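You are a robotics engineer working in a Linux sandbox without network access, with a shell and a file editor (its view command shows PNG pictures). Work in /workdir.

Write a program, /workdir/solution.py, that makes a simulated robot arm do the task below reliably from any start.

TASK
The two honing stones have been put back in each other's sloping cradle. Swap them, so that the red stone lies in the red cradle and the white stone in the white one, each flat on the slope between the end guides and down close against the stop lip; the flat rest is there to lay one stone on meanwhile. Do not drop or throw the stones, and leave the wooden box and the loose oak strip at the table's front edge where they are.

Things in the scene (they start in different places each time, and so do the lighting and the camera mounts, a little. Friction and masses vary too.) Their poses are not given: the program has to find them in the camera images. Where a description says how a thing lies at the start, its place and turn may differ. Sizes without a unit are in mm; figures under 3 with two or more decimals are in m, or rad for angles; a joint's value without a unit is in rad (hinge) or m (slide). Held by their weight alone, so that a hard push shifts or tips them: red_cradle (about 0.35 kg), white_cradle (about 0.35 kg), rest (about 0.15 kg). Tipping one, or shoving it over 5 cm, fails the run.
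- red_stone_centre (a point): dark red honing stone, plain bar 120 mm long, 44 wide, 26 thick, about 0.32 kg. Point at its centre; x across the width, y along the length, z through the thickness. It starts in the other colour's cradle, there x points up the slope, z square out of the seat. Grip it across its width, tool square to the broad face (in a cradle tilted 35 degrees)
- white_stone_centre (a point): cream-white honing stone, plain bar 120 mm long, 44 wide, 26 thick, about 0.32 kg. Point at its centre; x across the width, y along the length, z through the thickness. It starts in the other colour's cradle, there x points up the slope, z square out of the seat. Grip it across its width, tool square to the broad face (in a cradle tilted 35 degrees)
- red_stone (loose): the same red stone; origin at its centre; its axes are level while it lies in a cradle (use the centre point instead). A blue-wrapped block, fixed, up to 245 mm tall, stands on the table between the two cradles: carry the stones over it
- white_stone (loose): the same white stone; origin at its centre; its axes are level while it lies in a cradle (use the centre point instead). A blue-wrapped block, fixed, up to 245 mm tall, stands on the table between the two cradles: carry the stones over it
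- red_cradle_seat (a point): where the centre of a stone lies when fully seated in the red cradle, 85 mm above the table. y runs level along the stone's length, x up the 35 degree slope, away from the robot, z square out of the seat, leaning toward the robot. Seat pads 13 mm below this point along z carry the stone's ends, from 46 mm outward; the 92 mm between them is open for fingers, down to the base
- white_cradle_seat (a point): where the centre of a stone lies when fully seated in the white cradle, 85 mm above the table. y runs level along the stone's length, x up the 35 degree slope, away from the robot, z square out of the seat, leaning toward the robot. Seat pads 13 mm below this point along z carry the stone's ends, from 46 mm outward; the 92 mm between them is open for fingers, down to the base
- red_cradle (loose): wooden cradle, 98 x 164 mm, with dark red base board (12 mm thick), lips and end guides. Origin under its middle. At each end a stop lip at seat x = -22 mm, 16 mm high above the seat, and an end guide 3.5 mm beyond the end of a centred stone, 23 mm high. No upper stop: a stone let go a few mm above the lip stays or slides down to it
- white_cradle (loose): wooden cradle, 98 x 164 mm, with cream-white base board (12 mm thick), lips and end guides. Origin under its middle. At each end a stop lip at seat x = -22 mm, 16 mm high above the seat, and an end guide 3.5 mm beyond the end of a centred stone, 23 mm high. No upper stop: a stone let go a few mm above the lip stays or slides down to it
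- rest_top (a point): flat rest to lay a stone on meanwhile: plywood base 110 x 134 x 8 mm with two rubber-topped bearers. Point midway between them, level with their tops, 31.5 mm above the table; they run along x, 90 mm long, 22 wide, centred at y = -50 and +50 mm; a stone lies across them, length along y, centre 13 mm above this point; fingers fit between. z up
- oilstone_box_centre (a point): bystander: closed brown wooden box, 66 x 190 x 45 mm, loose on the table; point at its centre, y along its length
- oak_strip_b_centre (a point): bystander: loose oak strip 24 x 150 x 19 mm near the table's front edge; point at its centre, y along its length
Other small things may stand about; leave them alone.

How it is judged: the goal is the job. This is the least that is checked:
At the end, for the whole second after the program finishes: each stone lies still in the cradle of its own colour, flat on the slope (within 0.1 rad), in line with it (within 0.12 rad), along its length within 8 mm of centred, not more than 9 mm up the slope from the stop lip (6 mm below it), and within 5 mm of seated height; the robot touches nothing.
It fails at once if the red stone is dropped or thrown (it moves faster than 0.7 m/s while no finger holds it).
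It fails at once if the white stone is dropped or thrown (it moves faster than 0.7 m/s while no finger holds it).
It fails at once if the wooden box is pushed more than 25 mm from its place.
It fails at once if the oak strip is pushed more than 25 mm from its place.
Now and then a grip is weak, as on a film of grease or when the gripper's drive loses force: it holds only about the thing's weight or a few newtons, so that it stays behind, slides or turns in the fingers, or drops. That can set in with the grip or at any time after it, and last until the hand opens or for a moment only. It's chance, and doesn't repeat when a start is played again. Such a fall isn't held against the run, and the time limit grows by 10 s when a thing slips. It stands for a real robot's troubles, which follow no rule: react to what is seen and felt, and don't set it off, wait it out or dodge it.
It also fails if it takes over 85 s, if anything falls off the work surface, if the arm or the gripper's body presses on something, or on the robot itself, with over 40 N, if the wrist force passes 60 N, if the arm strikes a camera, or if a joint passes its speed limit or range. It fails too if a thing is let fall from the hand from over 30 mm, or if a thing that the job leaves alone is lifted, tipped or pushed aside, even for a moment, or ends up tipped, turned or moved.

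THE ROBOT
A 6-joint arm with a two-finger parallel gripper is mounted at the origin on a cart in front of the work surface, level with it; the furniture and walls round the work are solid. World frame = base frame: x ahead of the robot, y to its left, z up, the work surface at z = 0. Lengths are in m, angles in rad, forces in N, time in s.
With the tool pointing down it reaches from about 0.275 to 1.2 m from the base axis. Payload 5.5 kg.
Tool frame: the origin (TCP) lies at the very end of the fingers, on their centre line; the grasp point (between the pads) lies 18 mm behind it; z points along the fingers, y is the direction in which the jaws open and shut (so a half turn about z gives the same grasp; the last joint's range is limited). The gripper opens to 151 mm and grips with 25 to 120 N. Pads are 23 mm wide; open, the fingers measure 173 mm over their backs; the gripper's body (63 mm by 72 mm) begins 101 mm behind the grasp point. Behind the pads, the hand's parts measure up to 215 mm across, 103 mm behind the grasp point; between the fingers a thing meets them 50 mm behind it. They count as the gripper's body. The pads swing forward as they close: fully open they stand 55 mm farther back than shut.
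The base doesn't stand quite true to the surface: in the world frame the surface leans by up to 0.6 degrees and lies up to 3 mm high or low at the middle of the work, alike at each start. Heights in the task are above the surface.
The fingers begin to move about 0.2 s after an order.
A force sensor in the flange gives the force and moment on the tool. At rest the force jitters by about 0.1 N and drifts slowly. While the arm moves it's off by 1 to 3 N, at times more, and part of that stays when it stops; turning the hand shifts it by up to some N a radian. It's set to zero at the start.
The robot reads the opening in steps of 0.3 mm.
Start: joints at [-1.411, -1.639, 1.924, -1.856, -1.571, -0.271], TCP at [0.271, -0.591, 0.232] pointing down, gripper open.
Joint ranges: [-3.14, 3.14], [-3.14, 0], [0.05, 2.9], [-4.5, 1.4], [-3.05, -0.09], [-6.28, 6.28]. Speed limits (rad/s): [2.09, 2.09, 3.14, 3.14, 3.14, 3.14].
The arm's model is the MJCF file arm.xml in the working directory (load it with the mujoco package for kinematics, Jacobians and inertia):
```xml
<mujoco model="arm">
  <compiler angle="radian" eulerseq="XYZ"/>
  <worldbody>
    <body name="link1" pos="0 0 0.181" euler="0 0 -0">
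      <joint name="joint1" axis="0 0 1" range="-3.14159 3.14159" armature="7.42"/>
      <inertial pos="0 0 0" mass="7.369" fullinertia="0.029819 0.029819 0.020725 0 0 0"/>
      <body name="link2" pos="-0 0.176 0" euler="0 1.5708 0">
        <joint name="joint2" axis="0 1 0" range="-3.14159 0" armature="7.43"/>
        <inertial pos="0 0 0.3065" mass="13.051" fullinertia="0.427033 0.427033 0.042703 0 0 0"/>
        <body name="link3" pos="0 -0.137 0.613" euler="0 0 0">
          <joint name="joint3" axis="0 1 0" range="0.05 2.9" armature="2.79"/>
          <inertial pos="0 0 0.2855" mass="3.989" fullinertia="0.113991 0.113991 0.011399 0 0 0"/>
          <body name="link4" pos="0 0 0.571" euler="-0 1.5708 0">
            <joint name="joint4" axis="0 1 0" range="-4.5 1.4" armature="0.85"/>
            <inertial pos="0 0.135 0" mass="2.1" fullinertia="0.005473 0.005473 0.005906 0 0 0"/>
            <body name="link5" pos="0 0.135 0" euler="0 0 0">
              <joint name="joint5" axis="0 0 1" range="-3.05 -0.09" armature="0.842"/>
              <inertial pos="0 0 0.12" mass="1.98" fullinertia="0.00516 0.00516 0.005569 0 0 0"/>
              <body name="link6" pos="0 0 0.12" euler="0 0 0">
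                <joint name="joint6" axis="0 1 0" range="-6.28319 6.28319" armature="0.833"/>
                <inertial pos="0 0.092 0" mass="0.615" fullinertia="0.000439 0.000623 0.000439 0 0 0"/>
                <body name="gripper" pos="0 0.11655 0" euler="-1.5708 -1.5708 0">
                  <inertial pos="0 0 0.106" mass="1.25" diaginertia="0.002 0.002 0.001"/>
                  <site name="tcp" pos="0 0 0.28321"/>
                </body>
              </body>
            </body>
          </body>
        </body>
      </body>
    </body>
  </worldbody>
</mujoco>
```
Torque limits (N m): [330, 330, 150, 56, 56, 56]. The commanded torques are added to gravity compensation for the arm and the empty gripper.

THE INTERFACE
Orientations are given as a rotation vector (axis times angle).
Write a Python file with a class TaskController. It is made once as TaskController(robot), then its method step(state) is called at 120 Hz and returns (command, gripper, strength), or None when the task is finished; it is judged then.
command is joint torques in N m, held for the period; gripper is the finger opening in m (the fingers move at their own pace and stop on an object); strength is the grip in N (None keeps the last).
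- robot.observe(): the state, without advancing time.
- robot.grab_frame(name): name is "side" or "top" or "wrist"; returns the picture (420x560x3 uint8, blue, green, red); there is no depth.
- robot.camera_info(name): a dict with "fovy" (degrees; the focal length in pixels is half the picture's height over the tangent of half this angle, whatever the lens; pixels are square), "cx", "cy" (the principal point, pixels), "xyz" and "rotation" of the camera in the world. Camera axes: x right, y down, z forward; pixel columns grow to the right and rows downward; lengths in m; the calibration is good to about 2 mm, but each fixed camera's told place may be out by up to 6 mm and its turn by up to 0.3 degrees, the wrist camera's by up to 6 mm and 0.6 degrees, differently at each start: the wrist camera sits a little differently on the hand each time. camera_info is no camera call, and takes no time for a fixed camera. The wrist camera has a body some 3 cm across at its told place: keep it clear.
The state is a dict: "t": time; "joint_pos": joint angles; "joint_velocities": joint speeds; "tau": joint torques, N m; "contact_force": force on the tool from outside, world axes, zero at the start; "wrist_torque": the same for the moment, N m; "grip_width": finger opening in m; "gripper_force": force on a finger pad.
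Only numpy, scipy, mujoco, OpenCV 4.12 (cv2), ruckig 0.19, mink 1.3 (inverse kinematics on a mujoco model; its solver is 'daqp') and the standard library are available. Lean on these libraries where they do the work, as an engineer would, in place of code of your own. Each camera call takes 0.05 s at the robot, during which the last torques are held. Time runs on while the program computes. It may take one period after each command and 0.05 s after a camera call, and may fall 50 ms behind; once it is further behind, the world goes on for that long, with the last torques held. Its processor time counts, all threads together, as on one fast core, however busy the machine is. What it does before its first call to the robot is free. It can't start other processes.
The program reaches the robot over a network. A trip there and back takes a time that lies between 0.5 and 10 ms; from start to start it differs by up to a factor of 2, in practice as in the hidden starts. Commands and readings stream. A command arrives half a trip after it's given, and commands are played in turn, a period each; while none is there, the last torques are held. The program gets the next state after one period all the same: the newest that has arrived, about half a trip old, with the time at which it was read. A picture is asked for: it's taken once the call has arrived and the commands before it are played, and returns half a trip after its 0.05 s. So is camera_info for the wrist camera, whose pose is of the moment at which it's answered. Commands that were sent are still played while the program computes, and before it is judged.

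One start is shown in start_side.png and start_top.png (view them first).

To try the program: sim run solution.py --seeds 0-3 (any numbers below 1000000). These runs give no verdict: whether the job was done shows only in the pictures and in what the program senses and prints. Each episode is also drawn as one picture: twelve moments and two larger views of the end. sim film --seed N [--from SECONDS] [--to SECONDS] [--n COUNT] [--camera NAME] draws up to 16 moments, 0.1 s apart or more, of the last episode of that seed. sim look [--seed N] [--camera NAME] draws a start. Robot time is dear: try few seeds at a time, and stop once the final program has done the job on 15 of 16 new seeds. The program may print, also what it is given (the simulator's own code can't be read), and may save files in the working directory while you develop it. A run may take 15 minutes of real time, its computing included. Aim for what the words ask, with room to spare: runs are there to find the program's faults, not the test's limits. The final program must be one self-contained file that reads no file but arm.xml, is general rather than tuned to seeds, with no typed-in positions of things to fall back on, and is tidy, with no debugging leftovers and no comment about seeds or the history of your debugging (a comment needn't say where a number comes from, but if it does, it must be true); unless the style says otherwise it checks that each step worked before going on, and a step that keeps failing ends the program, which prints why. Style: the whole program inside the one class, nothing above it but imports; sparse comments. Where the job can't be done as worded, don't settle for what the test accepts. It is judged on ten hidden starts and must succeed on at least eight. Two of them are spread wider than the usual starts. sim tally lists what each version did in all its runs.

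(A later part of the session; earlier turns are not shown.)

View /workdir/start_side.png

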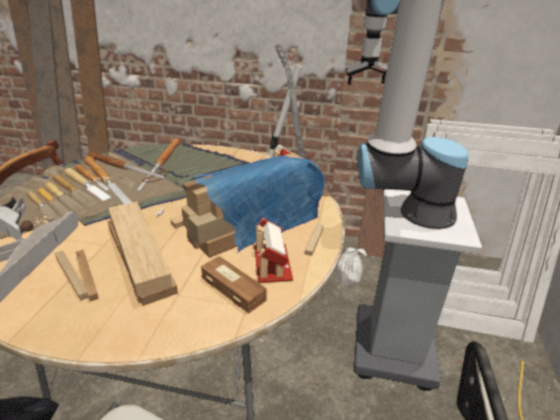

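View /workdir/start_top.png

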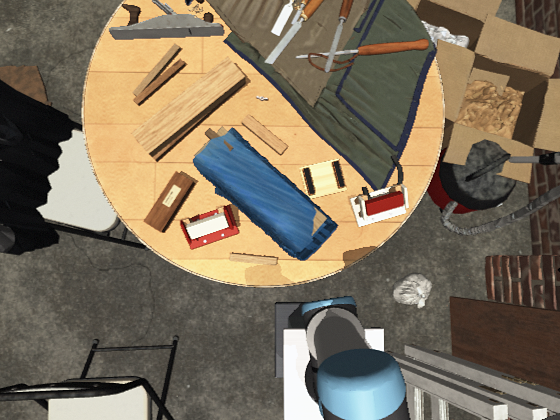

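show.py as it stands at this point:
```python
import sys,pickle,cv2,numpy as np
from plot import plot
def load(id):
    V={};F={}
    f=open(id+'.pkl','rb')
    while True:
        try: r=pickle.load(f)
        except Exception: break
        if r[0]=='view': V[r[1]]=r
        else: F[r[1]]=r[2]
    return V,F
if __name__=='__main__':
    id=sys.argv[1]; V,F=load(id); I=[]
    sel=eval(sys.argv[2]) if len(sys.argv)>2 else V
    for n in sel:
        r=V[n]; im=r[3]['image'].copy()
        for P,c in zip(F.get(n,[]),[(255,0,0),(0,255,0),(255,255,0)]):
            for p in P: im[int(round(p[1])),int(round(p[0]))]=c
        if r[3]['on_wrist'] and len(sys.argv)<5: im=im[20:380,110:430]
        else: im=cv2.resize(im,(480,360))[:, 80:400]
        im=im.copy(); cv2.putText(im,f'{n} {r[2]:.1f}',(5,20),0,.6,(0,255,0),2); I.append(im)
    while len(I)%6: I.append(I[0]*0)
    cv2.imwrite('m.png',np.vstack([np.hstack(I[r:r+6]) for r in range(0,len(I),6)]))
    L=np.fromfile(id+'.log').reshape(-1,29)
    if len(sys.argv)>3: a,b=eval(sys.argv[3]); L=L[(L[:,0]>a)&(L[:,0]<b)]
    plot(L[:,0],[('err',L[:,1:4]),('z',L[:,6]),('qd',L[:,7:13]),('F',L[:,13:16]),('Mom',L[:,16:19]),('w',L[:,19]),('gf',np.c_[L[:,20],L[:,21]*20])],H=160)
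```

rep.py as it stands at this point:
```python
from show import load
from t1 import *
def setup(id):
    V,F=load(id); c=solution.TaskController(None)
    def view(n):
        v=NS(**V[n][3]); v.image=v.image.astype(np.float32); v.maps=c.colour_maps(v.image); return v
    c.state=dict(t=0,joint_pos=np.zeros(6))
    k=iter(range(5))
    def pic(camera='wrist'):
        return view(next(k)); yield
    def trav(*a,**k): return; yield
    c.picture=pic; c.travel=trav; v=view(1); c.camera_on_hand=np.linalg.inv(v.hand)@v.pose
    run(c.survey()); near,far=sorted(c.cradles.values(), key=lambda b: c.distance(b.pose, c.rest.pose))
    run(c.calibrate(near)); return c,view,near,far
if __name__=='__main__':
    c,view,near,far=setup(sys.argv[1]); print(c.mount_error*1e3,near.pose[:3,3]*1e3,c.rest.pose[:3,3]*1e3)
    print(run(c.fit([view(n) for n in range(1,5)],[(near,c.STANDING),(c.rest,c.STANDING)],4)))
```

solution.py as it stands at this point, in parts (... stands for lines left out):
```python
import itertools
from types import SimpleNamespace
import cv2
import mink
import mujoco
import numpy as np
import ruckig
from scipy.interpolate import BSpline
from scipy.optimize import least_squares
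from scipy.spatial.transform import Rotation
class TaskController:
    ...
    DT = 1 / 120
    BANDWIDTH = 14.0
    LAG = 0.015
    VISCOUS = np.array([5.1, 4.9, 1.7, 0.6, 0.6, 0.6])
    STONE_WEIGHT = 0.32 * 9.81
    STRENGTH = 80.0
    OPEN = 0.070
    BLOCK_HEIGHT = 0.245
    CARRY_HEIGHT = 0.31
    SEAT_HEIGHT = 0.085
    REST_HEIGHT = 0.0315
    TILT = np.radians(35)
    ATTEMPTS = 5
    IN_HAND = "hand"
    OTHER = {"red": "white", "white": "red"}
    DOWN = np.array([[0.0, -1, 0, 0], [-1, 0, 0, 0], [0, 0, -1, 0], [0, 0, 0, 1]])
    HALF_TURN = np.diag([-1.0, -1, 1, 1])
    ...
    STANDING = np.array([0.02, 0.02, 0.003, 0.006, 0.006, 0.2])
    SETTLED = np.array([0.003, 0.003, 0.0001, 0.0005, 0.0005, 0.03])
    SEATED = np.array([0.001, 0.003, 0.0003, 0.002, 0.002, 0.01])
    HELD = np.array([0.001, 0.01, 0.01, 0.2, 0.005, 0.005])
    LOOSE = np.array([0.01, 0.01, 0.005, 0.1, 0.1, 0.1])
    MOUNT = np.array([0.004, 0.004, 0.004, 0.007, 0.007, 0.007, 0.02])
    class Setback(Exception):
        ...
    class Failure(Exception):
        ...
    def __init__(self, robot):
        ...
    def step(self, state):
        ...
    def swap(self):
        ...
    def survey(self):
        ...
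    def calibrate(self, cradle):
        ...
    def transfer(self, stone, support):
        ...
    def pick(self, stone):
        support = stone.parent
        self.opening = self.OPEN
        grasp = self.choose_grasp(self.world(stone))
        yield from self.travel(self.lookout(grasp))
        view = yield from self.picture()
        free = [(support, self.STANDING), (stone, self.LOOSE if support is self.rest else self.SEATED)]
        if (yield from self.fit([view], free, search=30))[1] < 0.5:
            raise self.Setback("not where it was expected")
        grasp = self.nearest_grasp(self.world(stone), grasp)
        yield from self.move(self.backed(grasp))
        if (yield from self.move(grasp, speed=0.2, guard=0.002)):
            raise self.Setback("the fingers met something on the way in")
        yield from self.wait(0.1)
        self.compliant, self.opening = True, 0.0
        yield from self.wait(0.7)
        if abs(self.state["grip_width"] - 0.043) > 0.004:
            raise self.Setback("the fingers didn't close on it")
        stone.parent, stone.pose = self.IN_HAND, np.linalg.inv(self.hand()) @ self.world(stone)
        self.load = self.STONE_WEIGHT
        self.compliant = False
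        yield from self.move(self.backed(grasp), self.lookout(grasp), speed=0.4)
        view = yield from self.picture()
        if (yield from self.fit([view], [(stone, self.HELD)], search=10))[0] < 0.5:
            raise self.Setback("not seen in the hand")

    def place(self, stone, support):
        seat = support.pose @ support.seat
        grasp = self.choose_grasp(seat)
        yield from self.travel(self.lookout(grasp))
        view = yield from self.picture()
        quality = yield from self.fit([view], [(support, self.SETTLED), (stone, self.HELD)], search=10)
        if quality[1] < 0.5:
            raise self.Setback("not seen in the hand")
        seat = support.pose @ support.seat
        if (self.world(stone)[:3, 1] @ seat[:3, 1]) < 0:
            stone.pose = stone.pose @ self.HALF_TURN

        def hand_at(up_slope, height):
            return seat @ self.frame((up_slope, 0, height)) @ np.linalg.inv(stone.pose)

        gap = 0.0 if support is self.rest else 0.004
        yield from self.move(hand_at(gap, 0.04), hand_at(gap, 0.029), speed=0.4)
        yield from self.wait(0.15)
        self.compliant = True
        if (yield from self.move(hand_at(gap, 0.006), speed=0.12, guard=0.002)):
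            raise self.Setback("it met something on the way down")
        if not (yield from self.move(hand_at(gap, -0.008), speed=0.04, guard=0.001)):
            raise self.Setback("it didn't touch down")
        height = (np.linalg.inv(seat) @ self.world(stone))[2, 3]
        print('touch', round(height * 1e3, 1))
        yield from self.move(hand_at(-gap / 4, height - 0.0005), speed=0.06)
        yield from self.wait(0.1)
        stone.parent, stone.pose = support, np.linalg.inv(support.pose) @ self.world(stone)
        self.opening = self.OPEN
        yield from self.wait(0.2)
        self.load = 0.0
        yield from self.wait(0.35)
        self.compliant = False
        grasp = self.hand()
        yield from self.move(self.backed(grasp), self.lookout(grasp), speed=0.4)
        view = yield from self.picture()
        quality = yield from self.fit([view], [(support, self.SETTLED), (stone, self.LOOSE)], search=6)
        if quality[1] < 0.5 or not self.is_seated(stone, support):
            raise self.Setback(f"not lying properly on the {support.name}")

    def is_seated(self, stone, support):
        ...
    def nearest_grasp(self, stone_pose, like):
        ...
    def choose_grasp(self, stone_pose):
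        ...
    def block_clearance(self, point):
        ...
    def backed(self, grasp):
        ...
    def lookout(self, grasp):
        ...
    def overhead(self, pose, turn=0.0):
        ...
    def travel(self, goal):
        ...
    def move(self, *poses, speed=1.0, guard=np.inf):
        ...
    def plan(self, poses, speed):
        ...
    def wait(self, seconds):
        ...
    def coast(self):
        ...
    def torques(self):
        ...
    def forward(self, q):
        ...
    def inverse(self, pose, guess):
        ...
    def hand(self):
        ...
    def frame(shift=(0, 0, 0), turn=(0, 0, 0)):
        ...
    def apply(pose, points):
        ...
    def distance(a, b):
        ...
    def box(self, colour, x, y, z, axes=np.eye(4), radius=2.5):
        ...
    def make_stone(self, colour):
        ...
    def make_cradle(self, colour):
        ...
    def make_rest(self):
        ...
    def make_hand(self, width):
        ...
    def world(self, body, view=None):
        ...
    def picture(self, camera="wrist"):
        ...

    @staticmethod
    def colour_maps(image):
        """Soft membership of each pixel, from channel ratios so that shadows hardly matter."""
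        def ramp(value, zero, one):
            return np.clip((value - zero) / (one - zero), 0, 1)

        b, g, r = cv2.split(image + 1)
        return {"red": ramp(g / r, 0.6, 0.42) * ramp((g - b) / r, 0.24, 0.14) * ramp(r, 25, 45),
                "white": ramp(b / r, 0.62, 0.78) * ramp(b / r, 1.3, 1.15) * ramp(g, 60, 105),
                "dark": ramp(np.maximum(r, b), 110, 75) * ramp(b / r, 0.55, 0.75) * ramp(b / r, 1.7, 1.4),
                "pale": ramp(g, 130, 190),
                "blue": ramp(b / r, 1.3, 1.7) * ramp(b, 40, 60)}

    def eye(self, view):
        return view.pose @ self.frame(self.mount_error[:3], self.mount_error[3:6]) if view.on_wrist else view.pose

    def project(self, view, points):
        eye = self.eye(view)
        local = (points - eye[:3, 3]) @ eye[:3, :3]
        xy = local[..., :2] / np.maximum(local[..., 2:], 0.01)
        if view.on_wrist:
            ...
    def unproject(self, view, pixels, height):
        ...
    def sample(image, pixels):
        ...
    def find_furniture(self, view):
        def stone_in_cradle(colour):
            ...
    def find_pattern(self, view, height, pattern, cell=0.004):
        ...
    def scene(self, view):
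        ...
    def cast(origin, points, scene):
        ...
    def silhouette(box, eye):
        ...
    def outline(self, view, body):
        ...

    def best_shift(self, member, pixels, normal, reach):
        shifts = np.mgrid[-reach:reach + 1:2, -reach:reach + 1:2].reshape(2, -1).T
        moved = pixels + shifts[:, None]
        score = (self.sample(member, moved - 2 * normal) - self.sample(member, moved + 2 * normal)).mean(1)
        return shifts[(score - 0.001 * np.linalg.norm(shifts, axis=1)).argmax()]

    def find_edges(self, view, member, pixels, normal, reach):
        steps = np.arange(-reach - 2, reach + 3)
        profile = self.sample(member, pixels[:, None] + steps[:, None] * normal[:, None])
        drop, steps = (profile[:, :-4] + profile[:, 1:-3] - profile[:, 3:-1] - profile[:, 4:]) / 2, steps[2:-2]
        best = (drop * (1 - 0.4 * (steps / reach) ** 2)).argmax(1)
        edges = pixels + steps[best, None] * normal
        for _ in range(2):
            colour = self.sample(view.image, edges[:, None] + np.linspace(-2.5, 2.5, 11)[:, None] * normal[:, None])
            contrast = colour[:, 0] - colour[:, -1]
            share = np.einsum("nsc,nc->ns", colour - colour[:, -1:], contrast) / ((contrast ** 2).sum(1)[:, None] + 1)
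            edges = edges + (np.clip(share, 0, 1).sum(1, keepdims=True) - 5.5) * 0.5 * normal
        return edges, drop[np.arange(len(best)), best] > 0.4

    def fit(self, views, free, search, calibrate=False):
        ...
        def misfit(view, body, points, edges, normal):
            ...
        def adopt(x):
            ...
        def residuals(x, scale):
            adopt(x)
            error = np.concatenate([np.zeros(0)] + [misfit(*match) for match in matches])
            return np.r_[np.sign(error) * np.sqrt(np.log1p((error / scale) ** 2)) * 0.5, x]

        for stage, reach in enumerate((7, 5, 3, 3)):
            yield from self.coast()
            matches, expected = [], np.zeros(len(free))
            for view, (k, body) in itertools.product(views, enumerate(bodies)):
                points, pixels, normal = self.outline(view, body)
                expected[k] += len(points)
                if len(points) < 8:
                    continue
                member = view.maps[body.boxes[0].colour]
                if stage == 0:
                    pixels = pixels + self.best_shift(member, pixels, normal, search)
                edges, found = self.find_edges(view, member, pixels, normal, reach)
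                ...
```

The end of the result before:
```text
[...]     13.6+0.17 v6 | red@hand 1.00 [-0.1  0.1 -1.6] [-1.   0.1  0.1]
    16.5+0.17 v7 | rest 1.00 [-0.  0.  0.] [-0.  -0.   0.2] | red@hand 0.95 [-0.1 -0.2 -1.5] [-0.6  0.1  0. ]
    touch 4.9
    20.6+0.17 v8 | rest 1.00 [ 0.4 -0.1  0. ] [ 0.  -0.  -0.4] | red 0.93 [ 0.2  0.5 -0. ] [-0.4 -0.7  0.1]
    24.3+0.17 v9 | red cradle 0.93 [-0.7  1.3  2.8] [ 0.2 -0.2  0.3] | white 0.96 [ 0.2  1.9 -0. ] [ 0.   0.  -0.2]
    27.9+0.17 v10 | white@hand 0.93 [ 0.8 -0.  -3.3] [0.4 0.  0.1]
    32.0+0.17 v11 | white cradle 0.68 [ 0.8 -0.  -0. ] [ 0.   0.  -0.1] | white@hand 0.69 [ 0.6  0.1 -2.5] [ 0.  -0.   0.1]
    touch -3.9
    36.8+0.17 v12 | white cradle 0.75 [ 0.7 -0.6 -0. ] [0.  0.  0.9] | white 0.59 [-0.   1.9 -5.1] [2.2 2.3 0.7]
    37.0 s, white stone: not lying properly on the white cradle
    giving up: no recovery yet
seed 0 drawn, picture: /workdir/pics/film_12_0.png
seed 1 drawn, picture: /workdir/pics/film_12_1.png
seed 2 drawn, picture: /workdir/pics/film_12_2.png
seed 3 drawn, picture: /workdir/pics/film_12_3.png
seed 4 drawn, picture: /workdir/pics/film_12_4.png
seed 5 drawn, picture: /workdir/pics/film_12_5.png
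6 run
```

```bash
cd /workdir; cat > z.py <<'E'
from show import *
import solution
I=[];J=[]
for a in sys.argv[1:]:
    id,n,col=a.split(':'); V,F=load('d/'+id); n=int(n); x,y=150,60
    im=V[n][3]['image']; m=solution.TaskController.colour_maps(im.astype(np.float32))[col]
    z=lambda a:cv2.resize(a[y:y+310,x:x+200],None,fx=2.4,fy=2.4,interpolation=cv2.INTER_CUBIC)
    a=z(im)
    for P in F.get(n,[]):
      for p in P: cv2.circle(a,tuple(((p-[x,y]+.5)*2.4).astype(int)),1,(0,255,0),-1)
    I.append(a); J.append(z(np.dstack([np.uint8(m*255)]*3)))
cv2.imwrite('m.png',np.vstack([np.hstack(I),np.hstack(J)]))
E
python z.py r22131_19632:2:dark r22152_19463:7:dark r22131_19390:8:white r22174_19876:12:white; cp m.png m2.png; python z.py r22131_19632:10:white r22152_19463:11:white r22131_19496:10:white r22152_19463:12:white
```

View /workdir/m.png

View /workdir/m2.png

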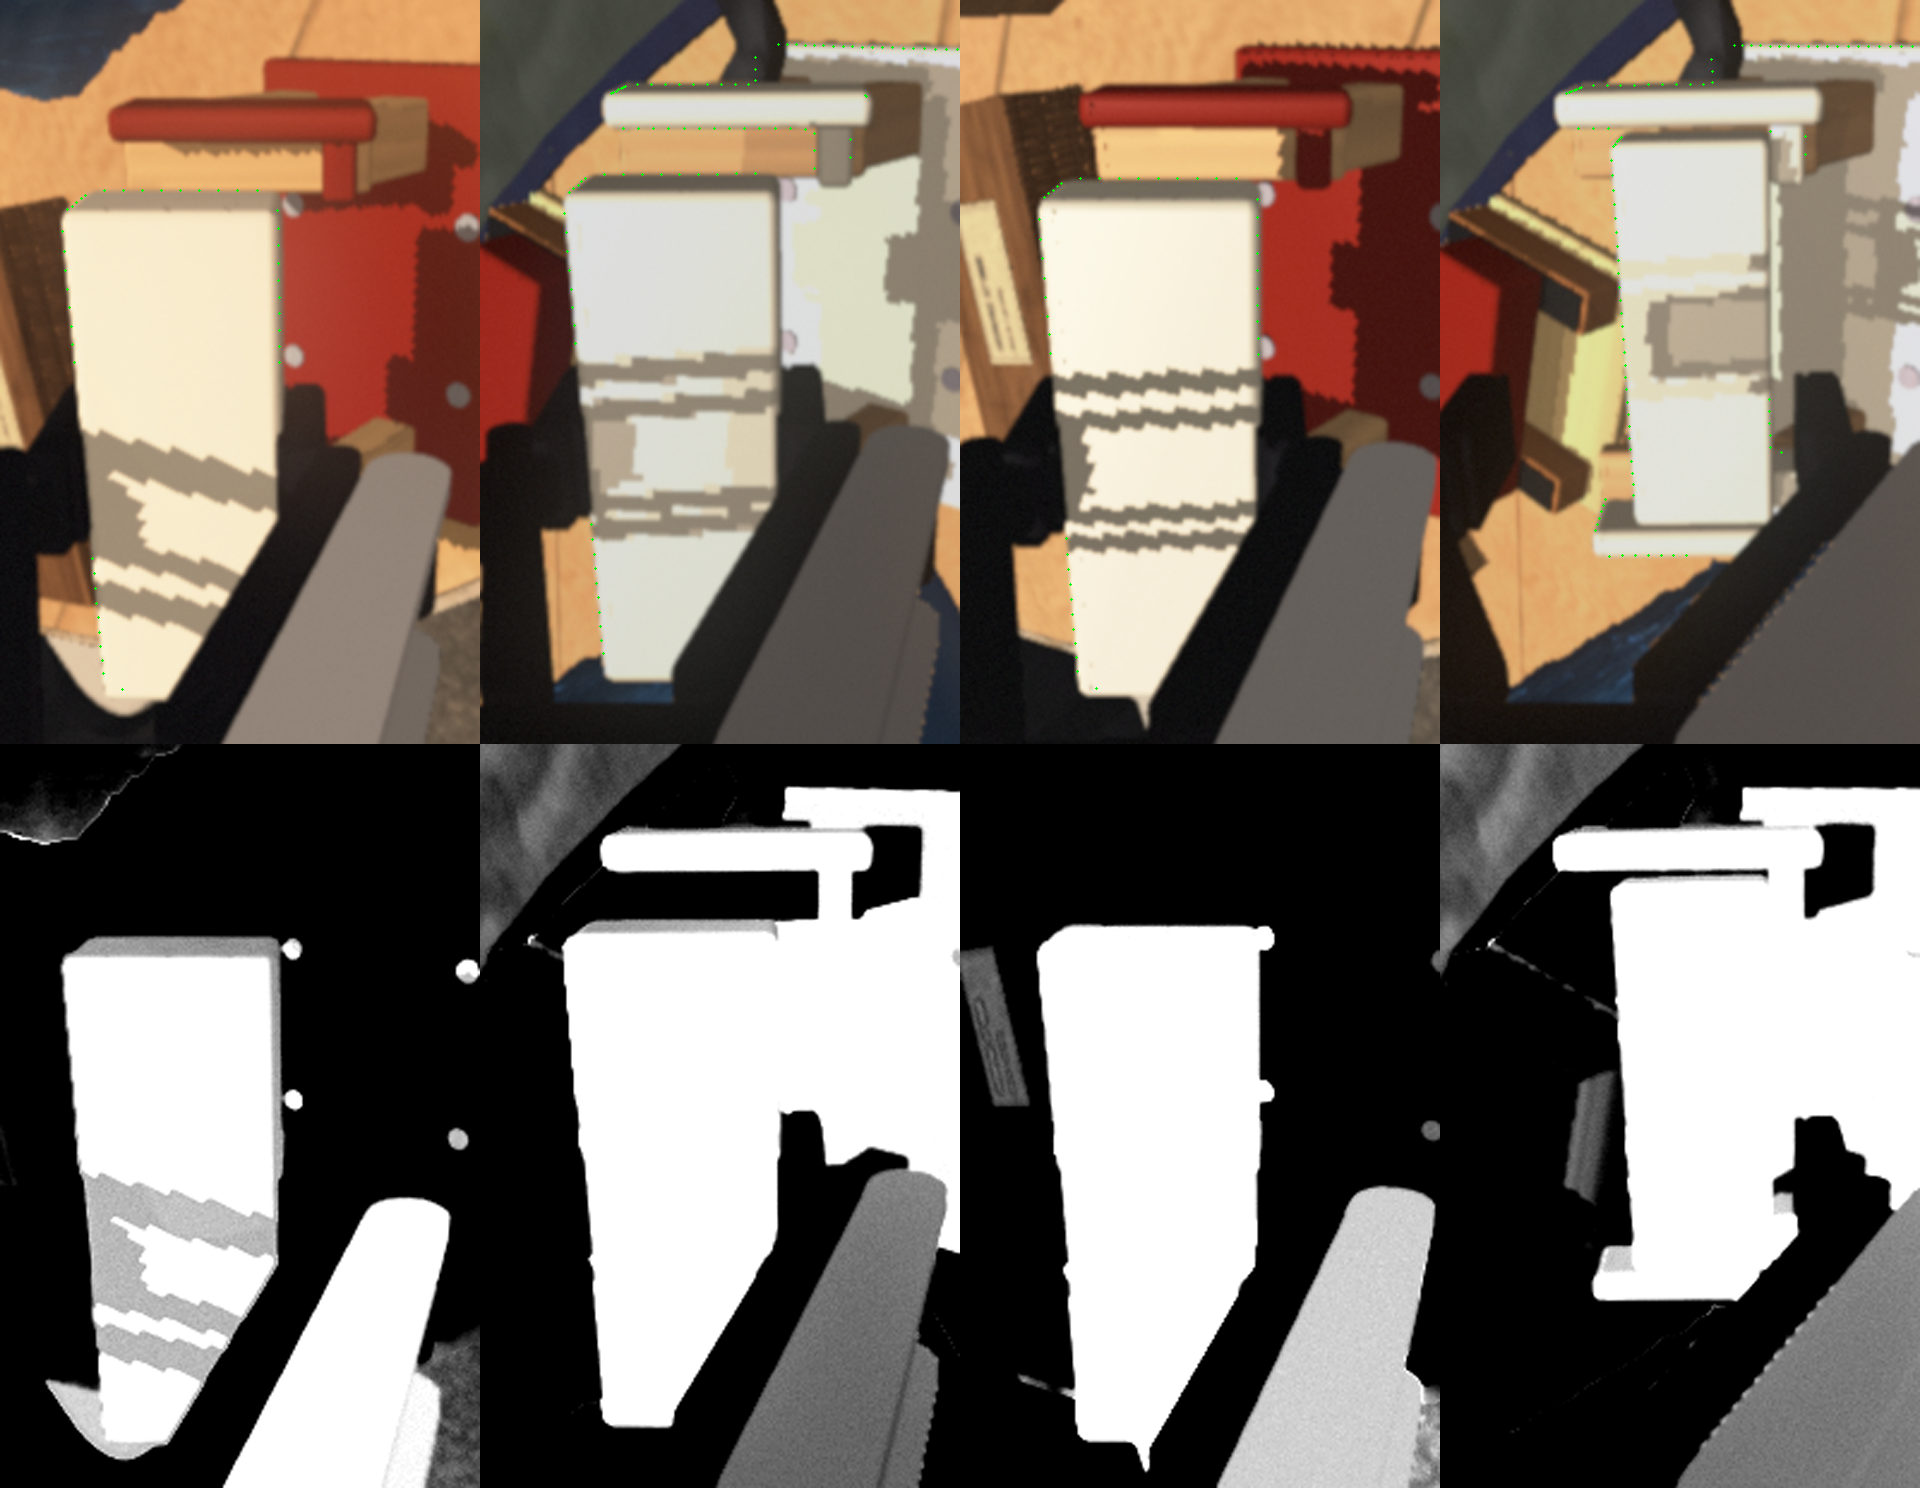

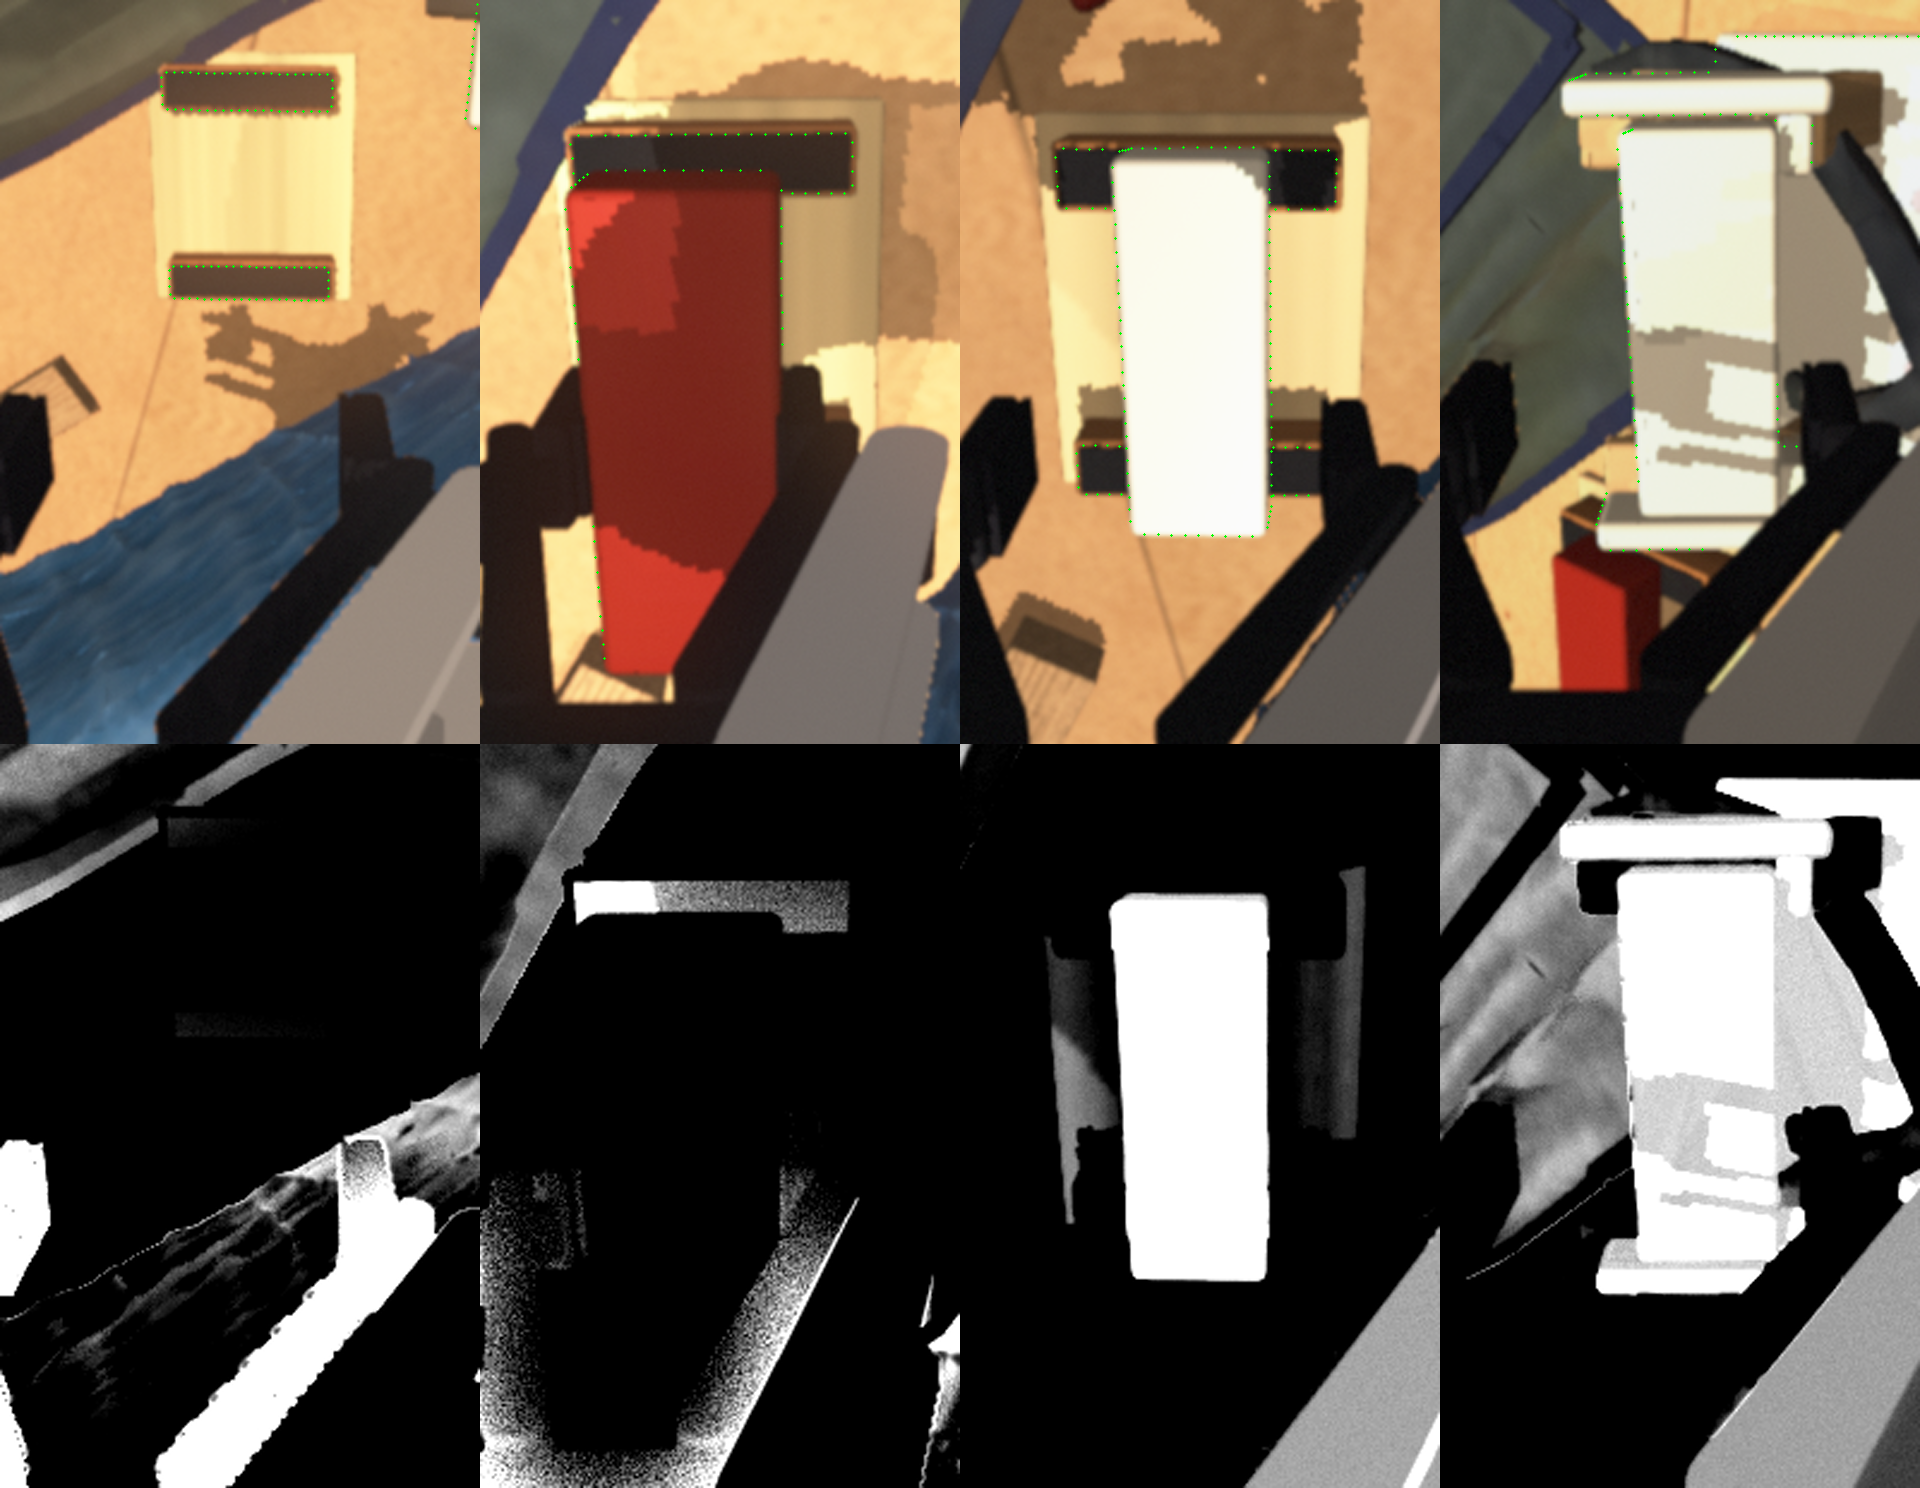

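```bash
cd /workdir; python - <<'E'
s=open('solution.py').read()
a=s.index("        b, g, r = cv2.split"); b=s.index("    def eye(")
s=s[:a]+'''        b, g, r = cv2.split(image + 1)
        glare = np.clip(cv2.erode(cv2.blur(r - b, (3, 3)), np.ones((21, 21))), 0, 40)
        return {"red": ramp(g / r, 0.6, 0.42) * ramp((g - b) / r, 0.24, 0.14) * ramp(r, 25, 45),
                "white": (ramp(b / r, 0.62, 0.76) * ramp(b / r, 1.3, 1.15) * ramp(g, 55, 90)
                          * np.maximum(ramp((r + b) / g, 1.8, 1.87), ramp(g, 130, 170))),
                "dark": ramp(r - b - glare, 28, 14) * ramp(g, 105, 80) * ramp(b / r, 1.7, 1.4),
                "pale": ramp(g, 130, 190),
                "blue": ramp(b / r, 1.3, 1.7) * ramp(b, 40, 60)}

'''+s[b:]
s=s.replace('''            contrast = colour[:, 0] - colour[:, -1]
''','''            if shaded:
                # A shaded face differs only in brightness, so brightness is given little say.
                own = colour[:, :1] / (np.linalg.norm(colour[:, :1], axis=2, keepdims=True) + 1)
                colour = colour - 0.85 * own * (colour * own).sum(2, keepdims=True)
            contrast = colour[:, 0] - colour[:, -1]
''').replace("def find_edges(self, view, member, pixels, normal, reach):","def find_edges(self, view, name, pixels, normal, reach):\n        member, shaded = view.maps[name], name != \"dark\"")
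s=s.replace("member = view.maps[body.boxes[0].colour]","colour = body.boxes[0].colour").replace("self.best_shift(member,","self.best_shift(view.maps[colour],").replace("self.find_edges(view, member,","self.find_edges(view, colour,")
s=s.replace("    LOOSE =","    LYING = np.array([0.01, 0.01, 0.0001, 0.001, 0.001, 0.1])\n    LOOSE =")
s=s.replace("(stone, self.LOOSE if support is self.rest else self.SEATED)","(stone, self.LYING if support is self.rest else self.SEATED)").replace("(stone, self.LOOSE)], search=6)","(stone, self.LYING)], search=6)")
s=s.replace("        stone.parent, stone.pose = support, np.linalg.inv(support.pose) @ self.world(stone)\n","        stone.parent, stone.pose = support, support.seat\n")
open('solution.py','w').write(s)
E
cat > rep.py <<'E'
import sys,os
from show import load
src=open('solution.py').read()+open('wrap.py').read(); ns={}; exec(src,ns)
import numpy as np, cv2
from types import SimpleNamespace as NS
class R(ns['TaskController']):
    def __init__(s,id):
        super().__init__(None); s.V,_=load(id); s.k=0; s.state=dict(t=0,grip_width=.042,gripper_force=80); s._p=open(os.devnull,'wb'); s.H=np.eye(4); s.q=np.zeros(6)
        v=s.view(1); s.camera_on_hand=np.linalg.inv(v.hand)@v.pose
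    def view(s,n):
        v=NS(**s.V[n][3]); v.image=v.image.astype(np.float32); v.maps=s.colour_maps(v.image); v.n=n; return v
    def picture(s,camera='wrist'):
        s.k+=1; return s.view(s.k-1); yield
    def hand(s): return s.H
    def move(s,*p,speed=1,guard=9,**k):
        s.H=p[-1]; return speed<.05; yield
    def travel(s,p): s.H=p; return; yield
def run(g):
    try:
        while True: next(g)
    except StopIteration as e: return e.value
if __name__=='__main__':
  for id in sys.argv[1:]:
    id=id.replace('.log',''); print(id); c=R(id)
    try: run(c.job)
    except (KeyError,c.Failure) as e: print('end',e)
    print('z',[round(b.pose[2,3]*1e3,1) for b in (*sorted(c.cradles.values(),key=lambda c:c.pose[1,3]),c.rest)])
E
python rep.py d/r2213*.log d/r2215*.log d/r2217*.log | grep -v touch; python show.py d/r22174_19876 "[1]" "16,21"
```

View /workdir/m2.png

```text
d/r22131_19390
0.0+0.00 v2 | rest 1.00 [-5.6  2.7 -0.2] [-0. -0. -1.]
0.0+0.00 v3 | red cradle 0.87 [-3.5  6.6 -0.9] [0.3 0.1 0.1] | white 0.96 [-0.  -0.3  0. ] [0.  0.  0.1]
0.0+0.00 v4 | red cradle 0.86 [-1.1 -5.3  1.5] [ 0.1 -0.1  0.4] | white 0.86 [-0.  -0.2  0.2] [ 0.  0. -0.] | rest 0.99 [ 1.4 -4.6  0.2] [-0.   0.   0.4]
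mount [-1.4 -4.6 -3.4 -0.9  0.8 -4.8 -1.3]
0.0+0.00 v5 | red cradle 0.82 [-0.1 -0.1  0. ] [ 0.1 -0.1  0.2] | white 0.80 [ 0.  -0.2  0.2] [ 0.   0.  -0.1]
0.0+0.00 v6 | white@hand 0.70 [ 0.7 -0.4  0.6] [-0.9 -0.   0.1]
0.0+0.00 v7 | rest 1.00 [ 0.8 -0.2  0. ] [-0. -0. -0.] | white@hand 1.00 [ 0.7 -0.4 -1.1] [ 0.7 -0.1  0.3]
0.0+0.00 v8 | rest 0.98 [0.9 0.2 0. ] [ 0.  -0.  -0.3] | white 0.99 [-0.1  0.3 -0. ] [ 0.  -0.   0.1]
end 9
z [np.float64(85.5), np.float64(85.0), np.float64(31.5)]
d/r22131_19496
0.0+0.00 v2 | rest 1.00 [5.6 6.  1.2] [-0.  -0.  -1.9]
0.0+0.00 v3 | white cradle 0.91 [4.2 7.4 1.3] [ 0.4 -0.1 -2.6] | red 1.00 [-0.8 -0.5 -0. ] [-0.   0.  -0.1]
0.0+0.00 v4 | white cradle 0.88 [-3.3 -0.4 -1.1] [ 0.3 -0.   0.1] | red 0.99 [-0.5 -0.4 -0.2] [-0. -0.  0.] | rest 1.00 [-2.6 -1.6 -1.1] [ 0.   0.1 -0.2]
mount [ 0.4 -1.2  1.2  1.5  4.4  0.8  4.9]
0.0+0.00 v5 | white cradle 0.81 [-0.1 -0.2  0.2] [ 0.1 -0.   0.1] | red 1.00 [-0.5 -0.  -0.2] [-0.  -0.   0.2]
0.0+0.00 v6 | red@hand 1.00 [-0.4 -0.4 -0.4] [-0.  0. -0.]
0.0+0.00 v7 | rest 1.00 [ 0.1 -0.4  0. ] [-0. -0.  0.] | red@hand 1.00 [-0.5 -0.7 -0.4] [-0.2  0.   0. ]
0.0+0.00 v8 | rest 1.00 [0.4 0.3 0. ] [-0.   0.  -0.2] | red 1.00 [ 0.4  0.1 -0. ] [-0.   0.   0.2]
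0.0+0.00 v9 | red cradle 0.98 [2.4 6.1 4.2] [ 0.5 -0.3  1.3] | white 0.97 [0.  1.6 0.1] [ 0.   0.  -0.2]
0.0+0.00 v10 | white@hand 0.93 [-0.6 -0.7  0.8] [-0.2  0.  -0. ]
0.0+0.00 v11 | white cradle 0.85 [-1.4 -0.7 -0. ] [ 0.  -0.  -0.1] | white@hand 0.76 [-0.8 -0.7  1.9] [0.5 0.  0. ]
0.0+0.00 v12 | white cradle 0.89 [ 1.3 -0.8  0. ] [ 0.  -0.   0.5] | white 0.78 [-0.3  1.  -0. ] [-0.   0.   0.1]
0.0+0.00 v13 | rest 1.00 [-0.3 -0.1  0.2] [-0.  -0.  -0.1] | red 1.00 [ 0.7  0.  -0. ] [-0.   0.   0.2]
0.0+0.00 v14 | red@hand 1.00 [-0.4 -0.6  0.1] [ 0.1 -0.   0.1]
0.0+0.00 v15 | red cradle 0.96 [ 0.7  0.2 -0. ] [ 0.  -0.  -0.2] | red@hand 1.00 [-0.6 -0.6  1.5] [-0.4 -0.   0.2]
0.0+0.00 v16 | red cradle 0.96 [1.2 0.3 0. ] [ 0.  -0.  -0.2] | red 0.89 [-0.2 -0.3 -0. ] [ 0.   0.  -0.1]
both stones are seated in their own cradles
z [np.float64(85.4), np.float64(89.3), np.float64(31.8)]
d/r22131_19632
0.0+0.00 v2 | rest 0.86 [ 7.3 -5.5  1.8] [ 0.   0.  -0.3]
0.0+0.00 v3 | white cradle 0.82 [ 7.6 -7.6 -0.9] [ 0.1 -0.2  3.4] | red 0.92 [-0.9  0.8  0.1] [-0.   0.  -0.1]
0.0+0.00 v4 | white cradle 0.86 [-8.1 -1.3  0.7] [ 0.6 -0.2 -0. ] | red 0.96 [-0.   1.5  0.1] [-0. -0. -0.] | rest 0.94 [-4.8 -4.2 -1.6] [-0.1  0.2 -0.4]
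mount [ 5.  -3.4 -0.6  2.   1.3  2.6  1.6]
0.0+0.00 v5 | white cradle 0.85 [ 0.3  0.  -0.3] [0.2 0.1 0.2] | red 0.90 [0.1 1.4 0.1] [-0. -0.  0.]
0.0+0.00 v6 | red@hand 0.93 [-0.2  0.2 -1.8] [-0.4  0.   0. ]
0.0+0.00 v7 | rest 1.00 [-0.7 -0.6  0. ] [ 0.   0.  -0.2] | red@hand 1.00 [-0.4 -0.2 -1.1] [-0.6  0.  -0. ]
0.0+0.00 v8 | rest 0.98 [ 0.7  0.4 -0. ] [-0.  -0.  -0.1] | red 1.00 [ 0.8  0.2 -0. ] [-0.  -0.  -0.1]
0.0+0.00 v9 | red cradle 0.88 [ 1.4 -3.9  3.8] [ 0.6 -0.2 -2.3] | white 1.00 [-0.2 -0.  -0. ] [0.  0.  0.1]
0.0+0.00 v10 | white@hand 0.90 [-0.3 -0.6 -0.8] [ 0.1  0.  -0.1]
0.0+0.00 v11 | white cradle 0.92 [-0.4 -0.3 -0. ] [-0.   0.  -0.4] | white@hand 0.81 [-0.2 -0.7 -0.8] [ 0.4  0.  -0.1]
0.0+0.00 v12 | white cradle 0.83 [ 0.8 -0.9  0. ] [-0.   0.   0.3] | white 0.81 [ 0.4 -0.   0. ] [0.  0.  0.3]
end 13
z [np.float64(84.5), np.float64(88.8), np.float64(31.7)]
d/r22131_19858
0.0+0.00 v2 | rest 0.98 [-3.1  3.7  2. ] [ 0.  -0.   2.4]
0.0+0.00 v3 | red cradle 0.89 [1.6 2.4 2.7] [ 0.3 -0.2  0.3] | white 0.93 [-0.6  1.1  0.2] [-0.   0.  -0.1]
0.0+0.00 v4 | red cradle 0.90 [-4.1 -2.9 -1.9] [ 0.2  0.1 -0.1] | white 0.95 [-0.1  1.2  0.3] [ 0.   0.  -0.1] | rest 0.98 [-2.2 -4.4 -1.4] [-0.   0.  -0.3]
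mount [-2.3 -4.   0.5  1.4  8.1  5.4 -8.2]
0.0+0.00 v5 | red cradle 0.96 [-0.   0.  -0.1] [ 0.1 -0.1  0. ] | white 0.97 [-0.   1.3  0.4] [ 0.   0.  -0.1]
0.0+0.00 v6 | white@hand 0.77 [-0.1 -1.4  0.1] [ 0.6 -0.   0.2]
0.0+0.00 v7 | rest 1.00 [-0.3 -0.2  0. ] [-0. -0. -0.] | white@hand 1.00 [ 0.  -0.4 -1. ] [ 0.6 -0.   0.2]
0.0+0.00 v8 | rest 0.96 [ 0.8  0.  -0. ] [-0.  -0.  -0.4] | white 1.00 [-0.2 -0.  -0. ] [ 0. -0. -0.]
0.0+0.00 v9 | white cradle 0.96 [-2.7  1.9  4.7] [ 0.5  0.1 -1.6] | red 1.00 [-0.3  1.3 -0.1] [0. 0. 0.]
0.0+0.00 v10 | red@hand 1.00 [ 0.2  0.4 -1.5] [-0.4 -0.   0. ]
0.0+0.00 v11 | red cradle 0.93 [ 1.4 -0.2 -0. ] [ 0.  -0.  -0.1] | red@hand 1.00 [-0.1  0.1 -1.3] [ 0.2  0.  -0. ]
0.0+0.00 v12 | red cradle 0.96 [ 0.9 -0.7 -0. ] [ 0.  -0.   0.1] | red 0.89 [-0.1  0.5 -0. ] [0. 0. 0.]
0.0+0.00 v13 | rest 0.98 [ 0.1  0.1 -0.3] [0. 0. 0.] | white 1.00 [-0.3 -0.  -0. ] [ 0. -0. -0.]
0.0+0.00 v14 | white@hand 1.00 [-0.  -0.1 -0.3] [-0.3 -0.   0.1]
0.0+0.00 v15 | white cradle 0.94 [ 1.3  0.1 -0. ] [-0. -0.  0.] | white@hand 0.88 [ 0.1 -0.1  0.1] [-0.7 -0.   0.1]
0.0+0.00 v16 | white cradle 0.95 [0.5 0.2 0. ] [ 0.  -0.  -0.9] | white 0.92 [-0.2  0.3 -0. ] [ 0.  0. -0.]
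both stones are seated in their own cradles
z [np.float64(85.6), np.float64(89.7), np.float64(31.7)]
d/r22152_19463
0.0+0.00 v2 | rest 0.97 [11.6  0.5 -1.9] [-0.1 -0.   2.5]
0.0+0.00 v3 | white cradle 0.94 [ 9.2 -3.4 -4. ] [ 0.5 -0.1  0.5] | red 1.00 [-0.7  0.1  0. ] [0.  0.  0.1]
0.0+0.00 v4 | white cradle 0.93 [-2.6 -0.2  4.6] [ 0.1 -0.1 -0.1] | red 1.00 [-0.3  0.2 -0.1] [-0. -0.  0.] | rest 0.97 [-1.2 -0.7  1.7] [-0.1  0.1 -0.3]
mount [ 1.9  2.  -4.4  3.1 -0.9  4.2 -3.3]
0.0+0.00 v5 | white cradle 0.93 [ 0.1 -0.2 -0.4] [ 0.2 -0.1  0.3] | red 1.00 [-0.1  0.8 -0.1] [ 0. -0.  0.]
0.0+0.00 v6 | red@hand 0.95 [-0.8 -0.7 -0.3] [-0.6  0.  -0. ]
0.0+0.00 v7 | rest 1.00 [-1.  -0.2  0. ] [0.  0.  0.1] | red@hand 1.00 [-0.9 -1.  -0.1] [ 0.3  0.  -0. ]
0.0+0.00 v8 | rest 1.00 [ 0.8  0.2 -0. ] [-0.  -0.  -0.4] | red 1.00 [ 0.6  0.1 -0. ] [-0.  -0.   0.3]
0.0+0.00 v9 | red cradle 0.93 [3.6 2.  3.4] [ 0.4 -0.3 -1.2] | white 1.00 [-0.   1.3  0. ] [ 0.  -0.  -0.2]
0.0+0.00 v10 | white@hand 0.90 [-0.8 -0.5  1.8] [-0.2  0.  -0. ]
0.0+0.00 v11 | white cradle 0.93 [-1.1 -0.5  0. ] [-0.  -0.  -0.3] | white@hand 1.00 [-0.8 -0.4  1.3] [ 0.1  0.  -0. ]
0.0+0.00 v12 | white cradle 0.93 [ 0.9 -0.8  0. ] [ 0.  -0.   0.6] | white 0.89 [-0.   0.5 -0. ] [-0.  -0.   0.1]
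end 13
z [np.float64(85.2), np.float64(88.4), np.float64(31.3)]
d/r22174_19876
0.0+0.00 v2 | rest 1.00 [ 2.7 -5.   0. ] [-0.  -0.  -1.1]
0.0+0.00 v3 | white cradle 0.72 [ 0.9 -2.6 -3.1] [ 0.4 -0.1  0.5] | red 0.99 [-0.8  1.3 -0. ] [0. 0. 0.]
0.0+0.00 v4 | white cradle 0.77 [2.3 2.3 3.1] [ 0.3 -0.   0.3] | red 0.98 [-0.6  1.2 -0. ] [ 0. -0. -0.] | rest 0.99 [ 1.3  3.7 -0.4] [-0.   0.1 -0.1]
mount [-0.8  3.5 -2.4 -1.1  0.3 -3.4 11. ]
0.0+0.00 v5 | white cradle 0.74 [-0.  -0.4 -0. ] [ 0.4 -0.1  0.2] | red 1.00 [-0.5  1.3 -0.1] [ 0.  -0.   0.1]
0.0+0.00 v6 | red@hand 1.00 [ 0.   0.  -1.4] [-0.8  0.   0. ]
0.0+0.00 v7 | rest 1.00 [-0.  -0.2  0. ] [-0.  -0.   0.1] | red@hand 1.00 [-0.1 -0.3 -1. ] [-0.3  0.   0.1]
0.0+0.00 v8 | rest 1.00 [ 0.4 -0.   0. ] [ 0.   0.  -0.3] | red 1.00 [0.1 0.3 0. ] [0.  0.  0.2]
0.0+0.00 v9 | red cradle 0.96 [-1.3  1.   4.1] [ 0.5 -0.2  0.3] | white 0.99 [-0.2  2.   0. ] [ 0.  0. -0.]
0.0+0.00 v10 | white@hand 0.90 [-0.1 -0.7  2. ] [0.5 0.  0. ]
0.0+0.00 v11 | white cradle 0.77 [ 0.8 -0.3 -0. ] [ 0.   0.  -0.2] | white@hand 0.97 [-0.1 -0.5  1.2] [ 0.4 -0.   0.1]
0.0+0.00 v12 | white cradle 0.80 [ 0.6 -0.5  0. ] [0. 0. 1.] | white 0.86 [-0.4  0.2 -0. ] [-0.  -0.   0.1]
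end 13
z [np.float64(85.0), np.float64(89.1), np.float64(31.2)]
```

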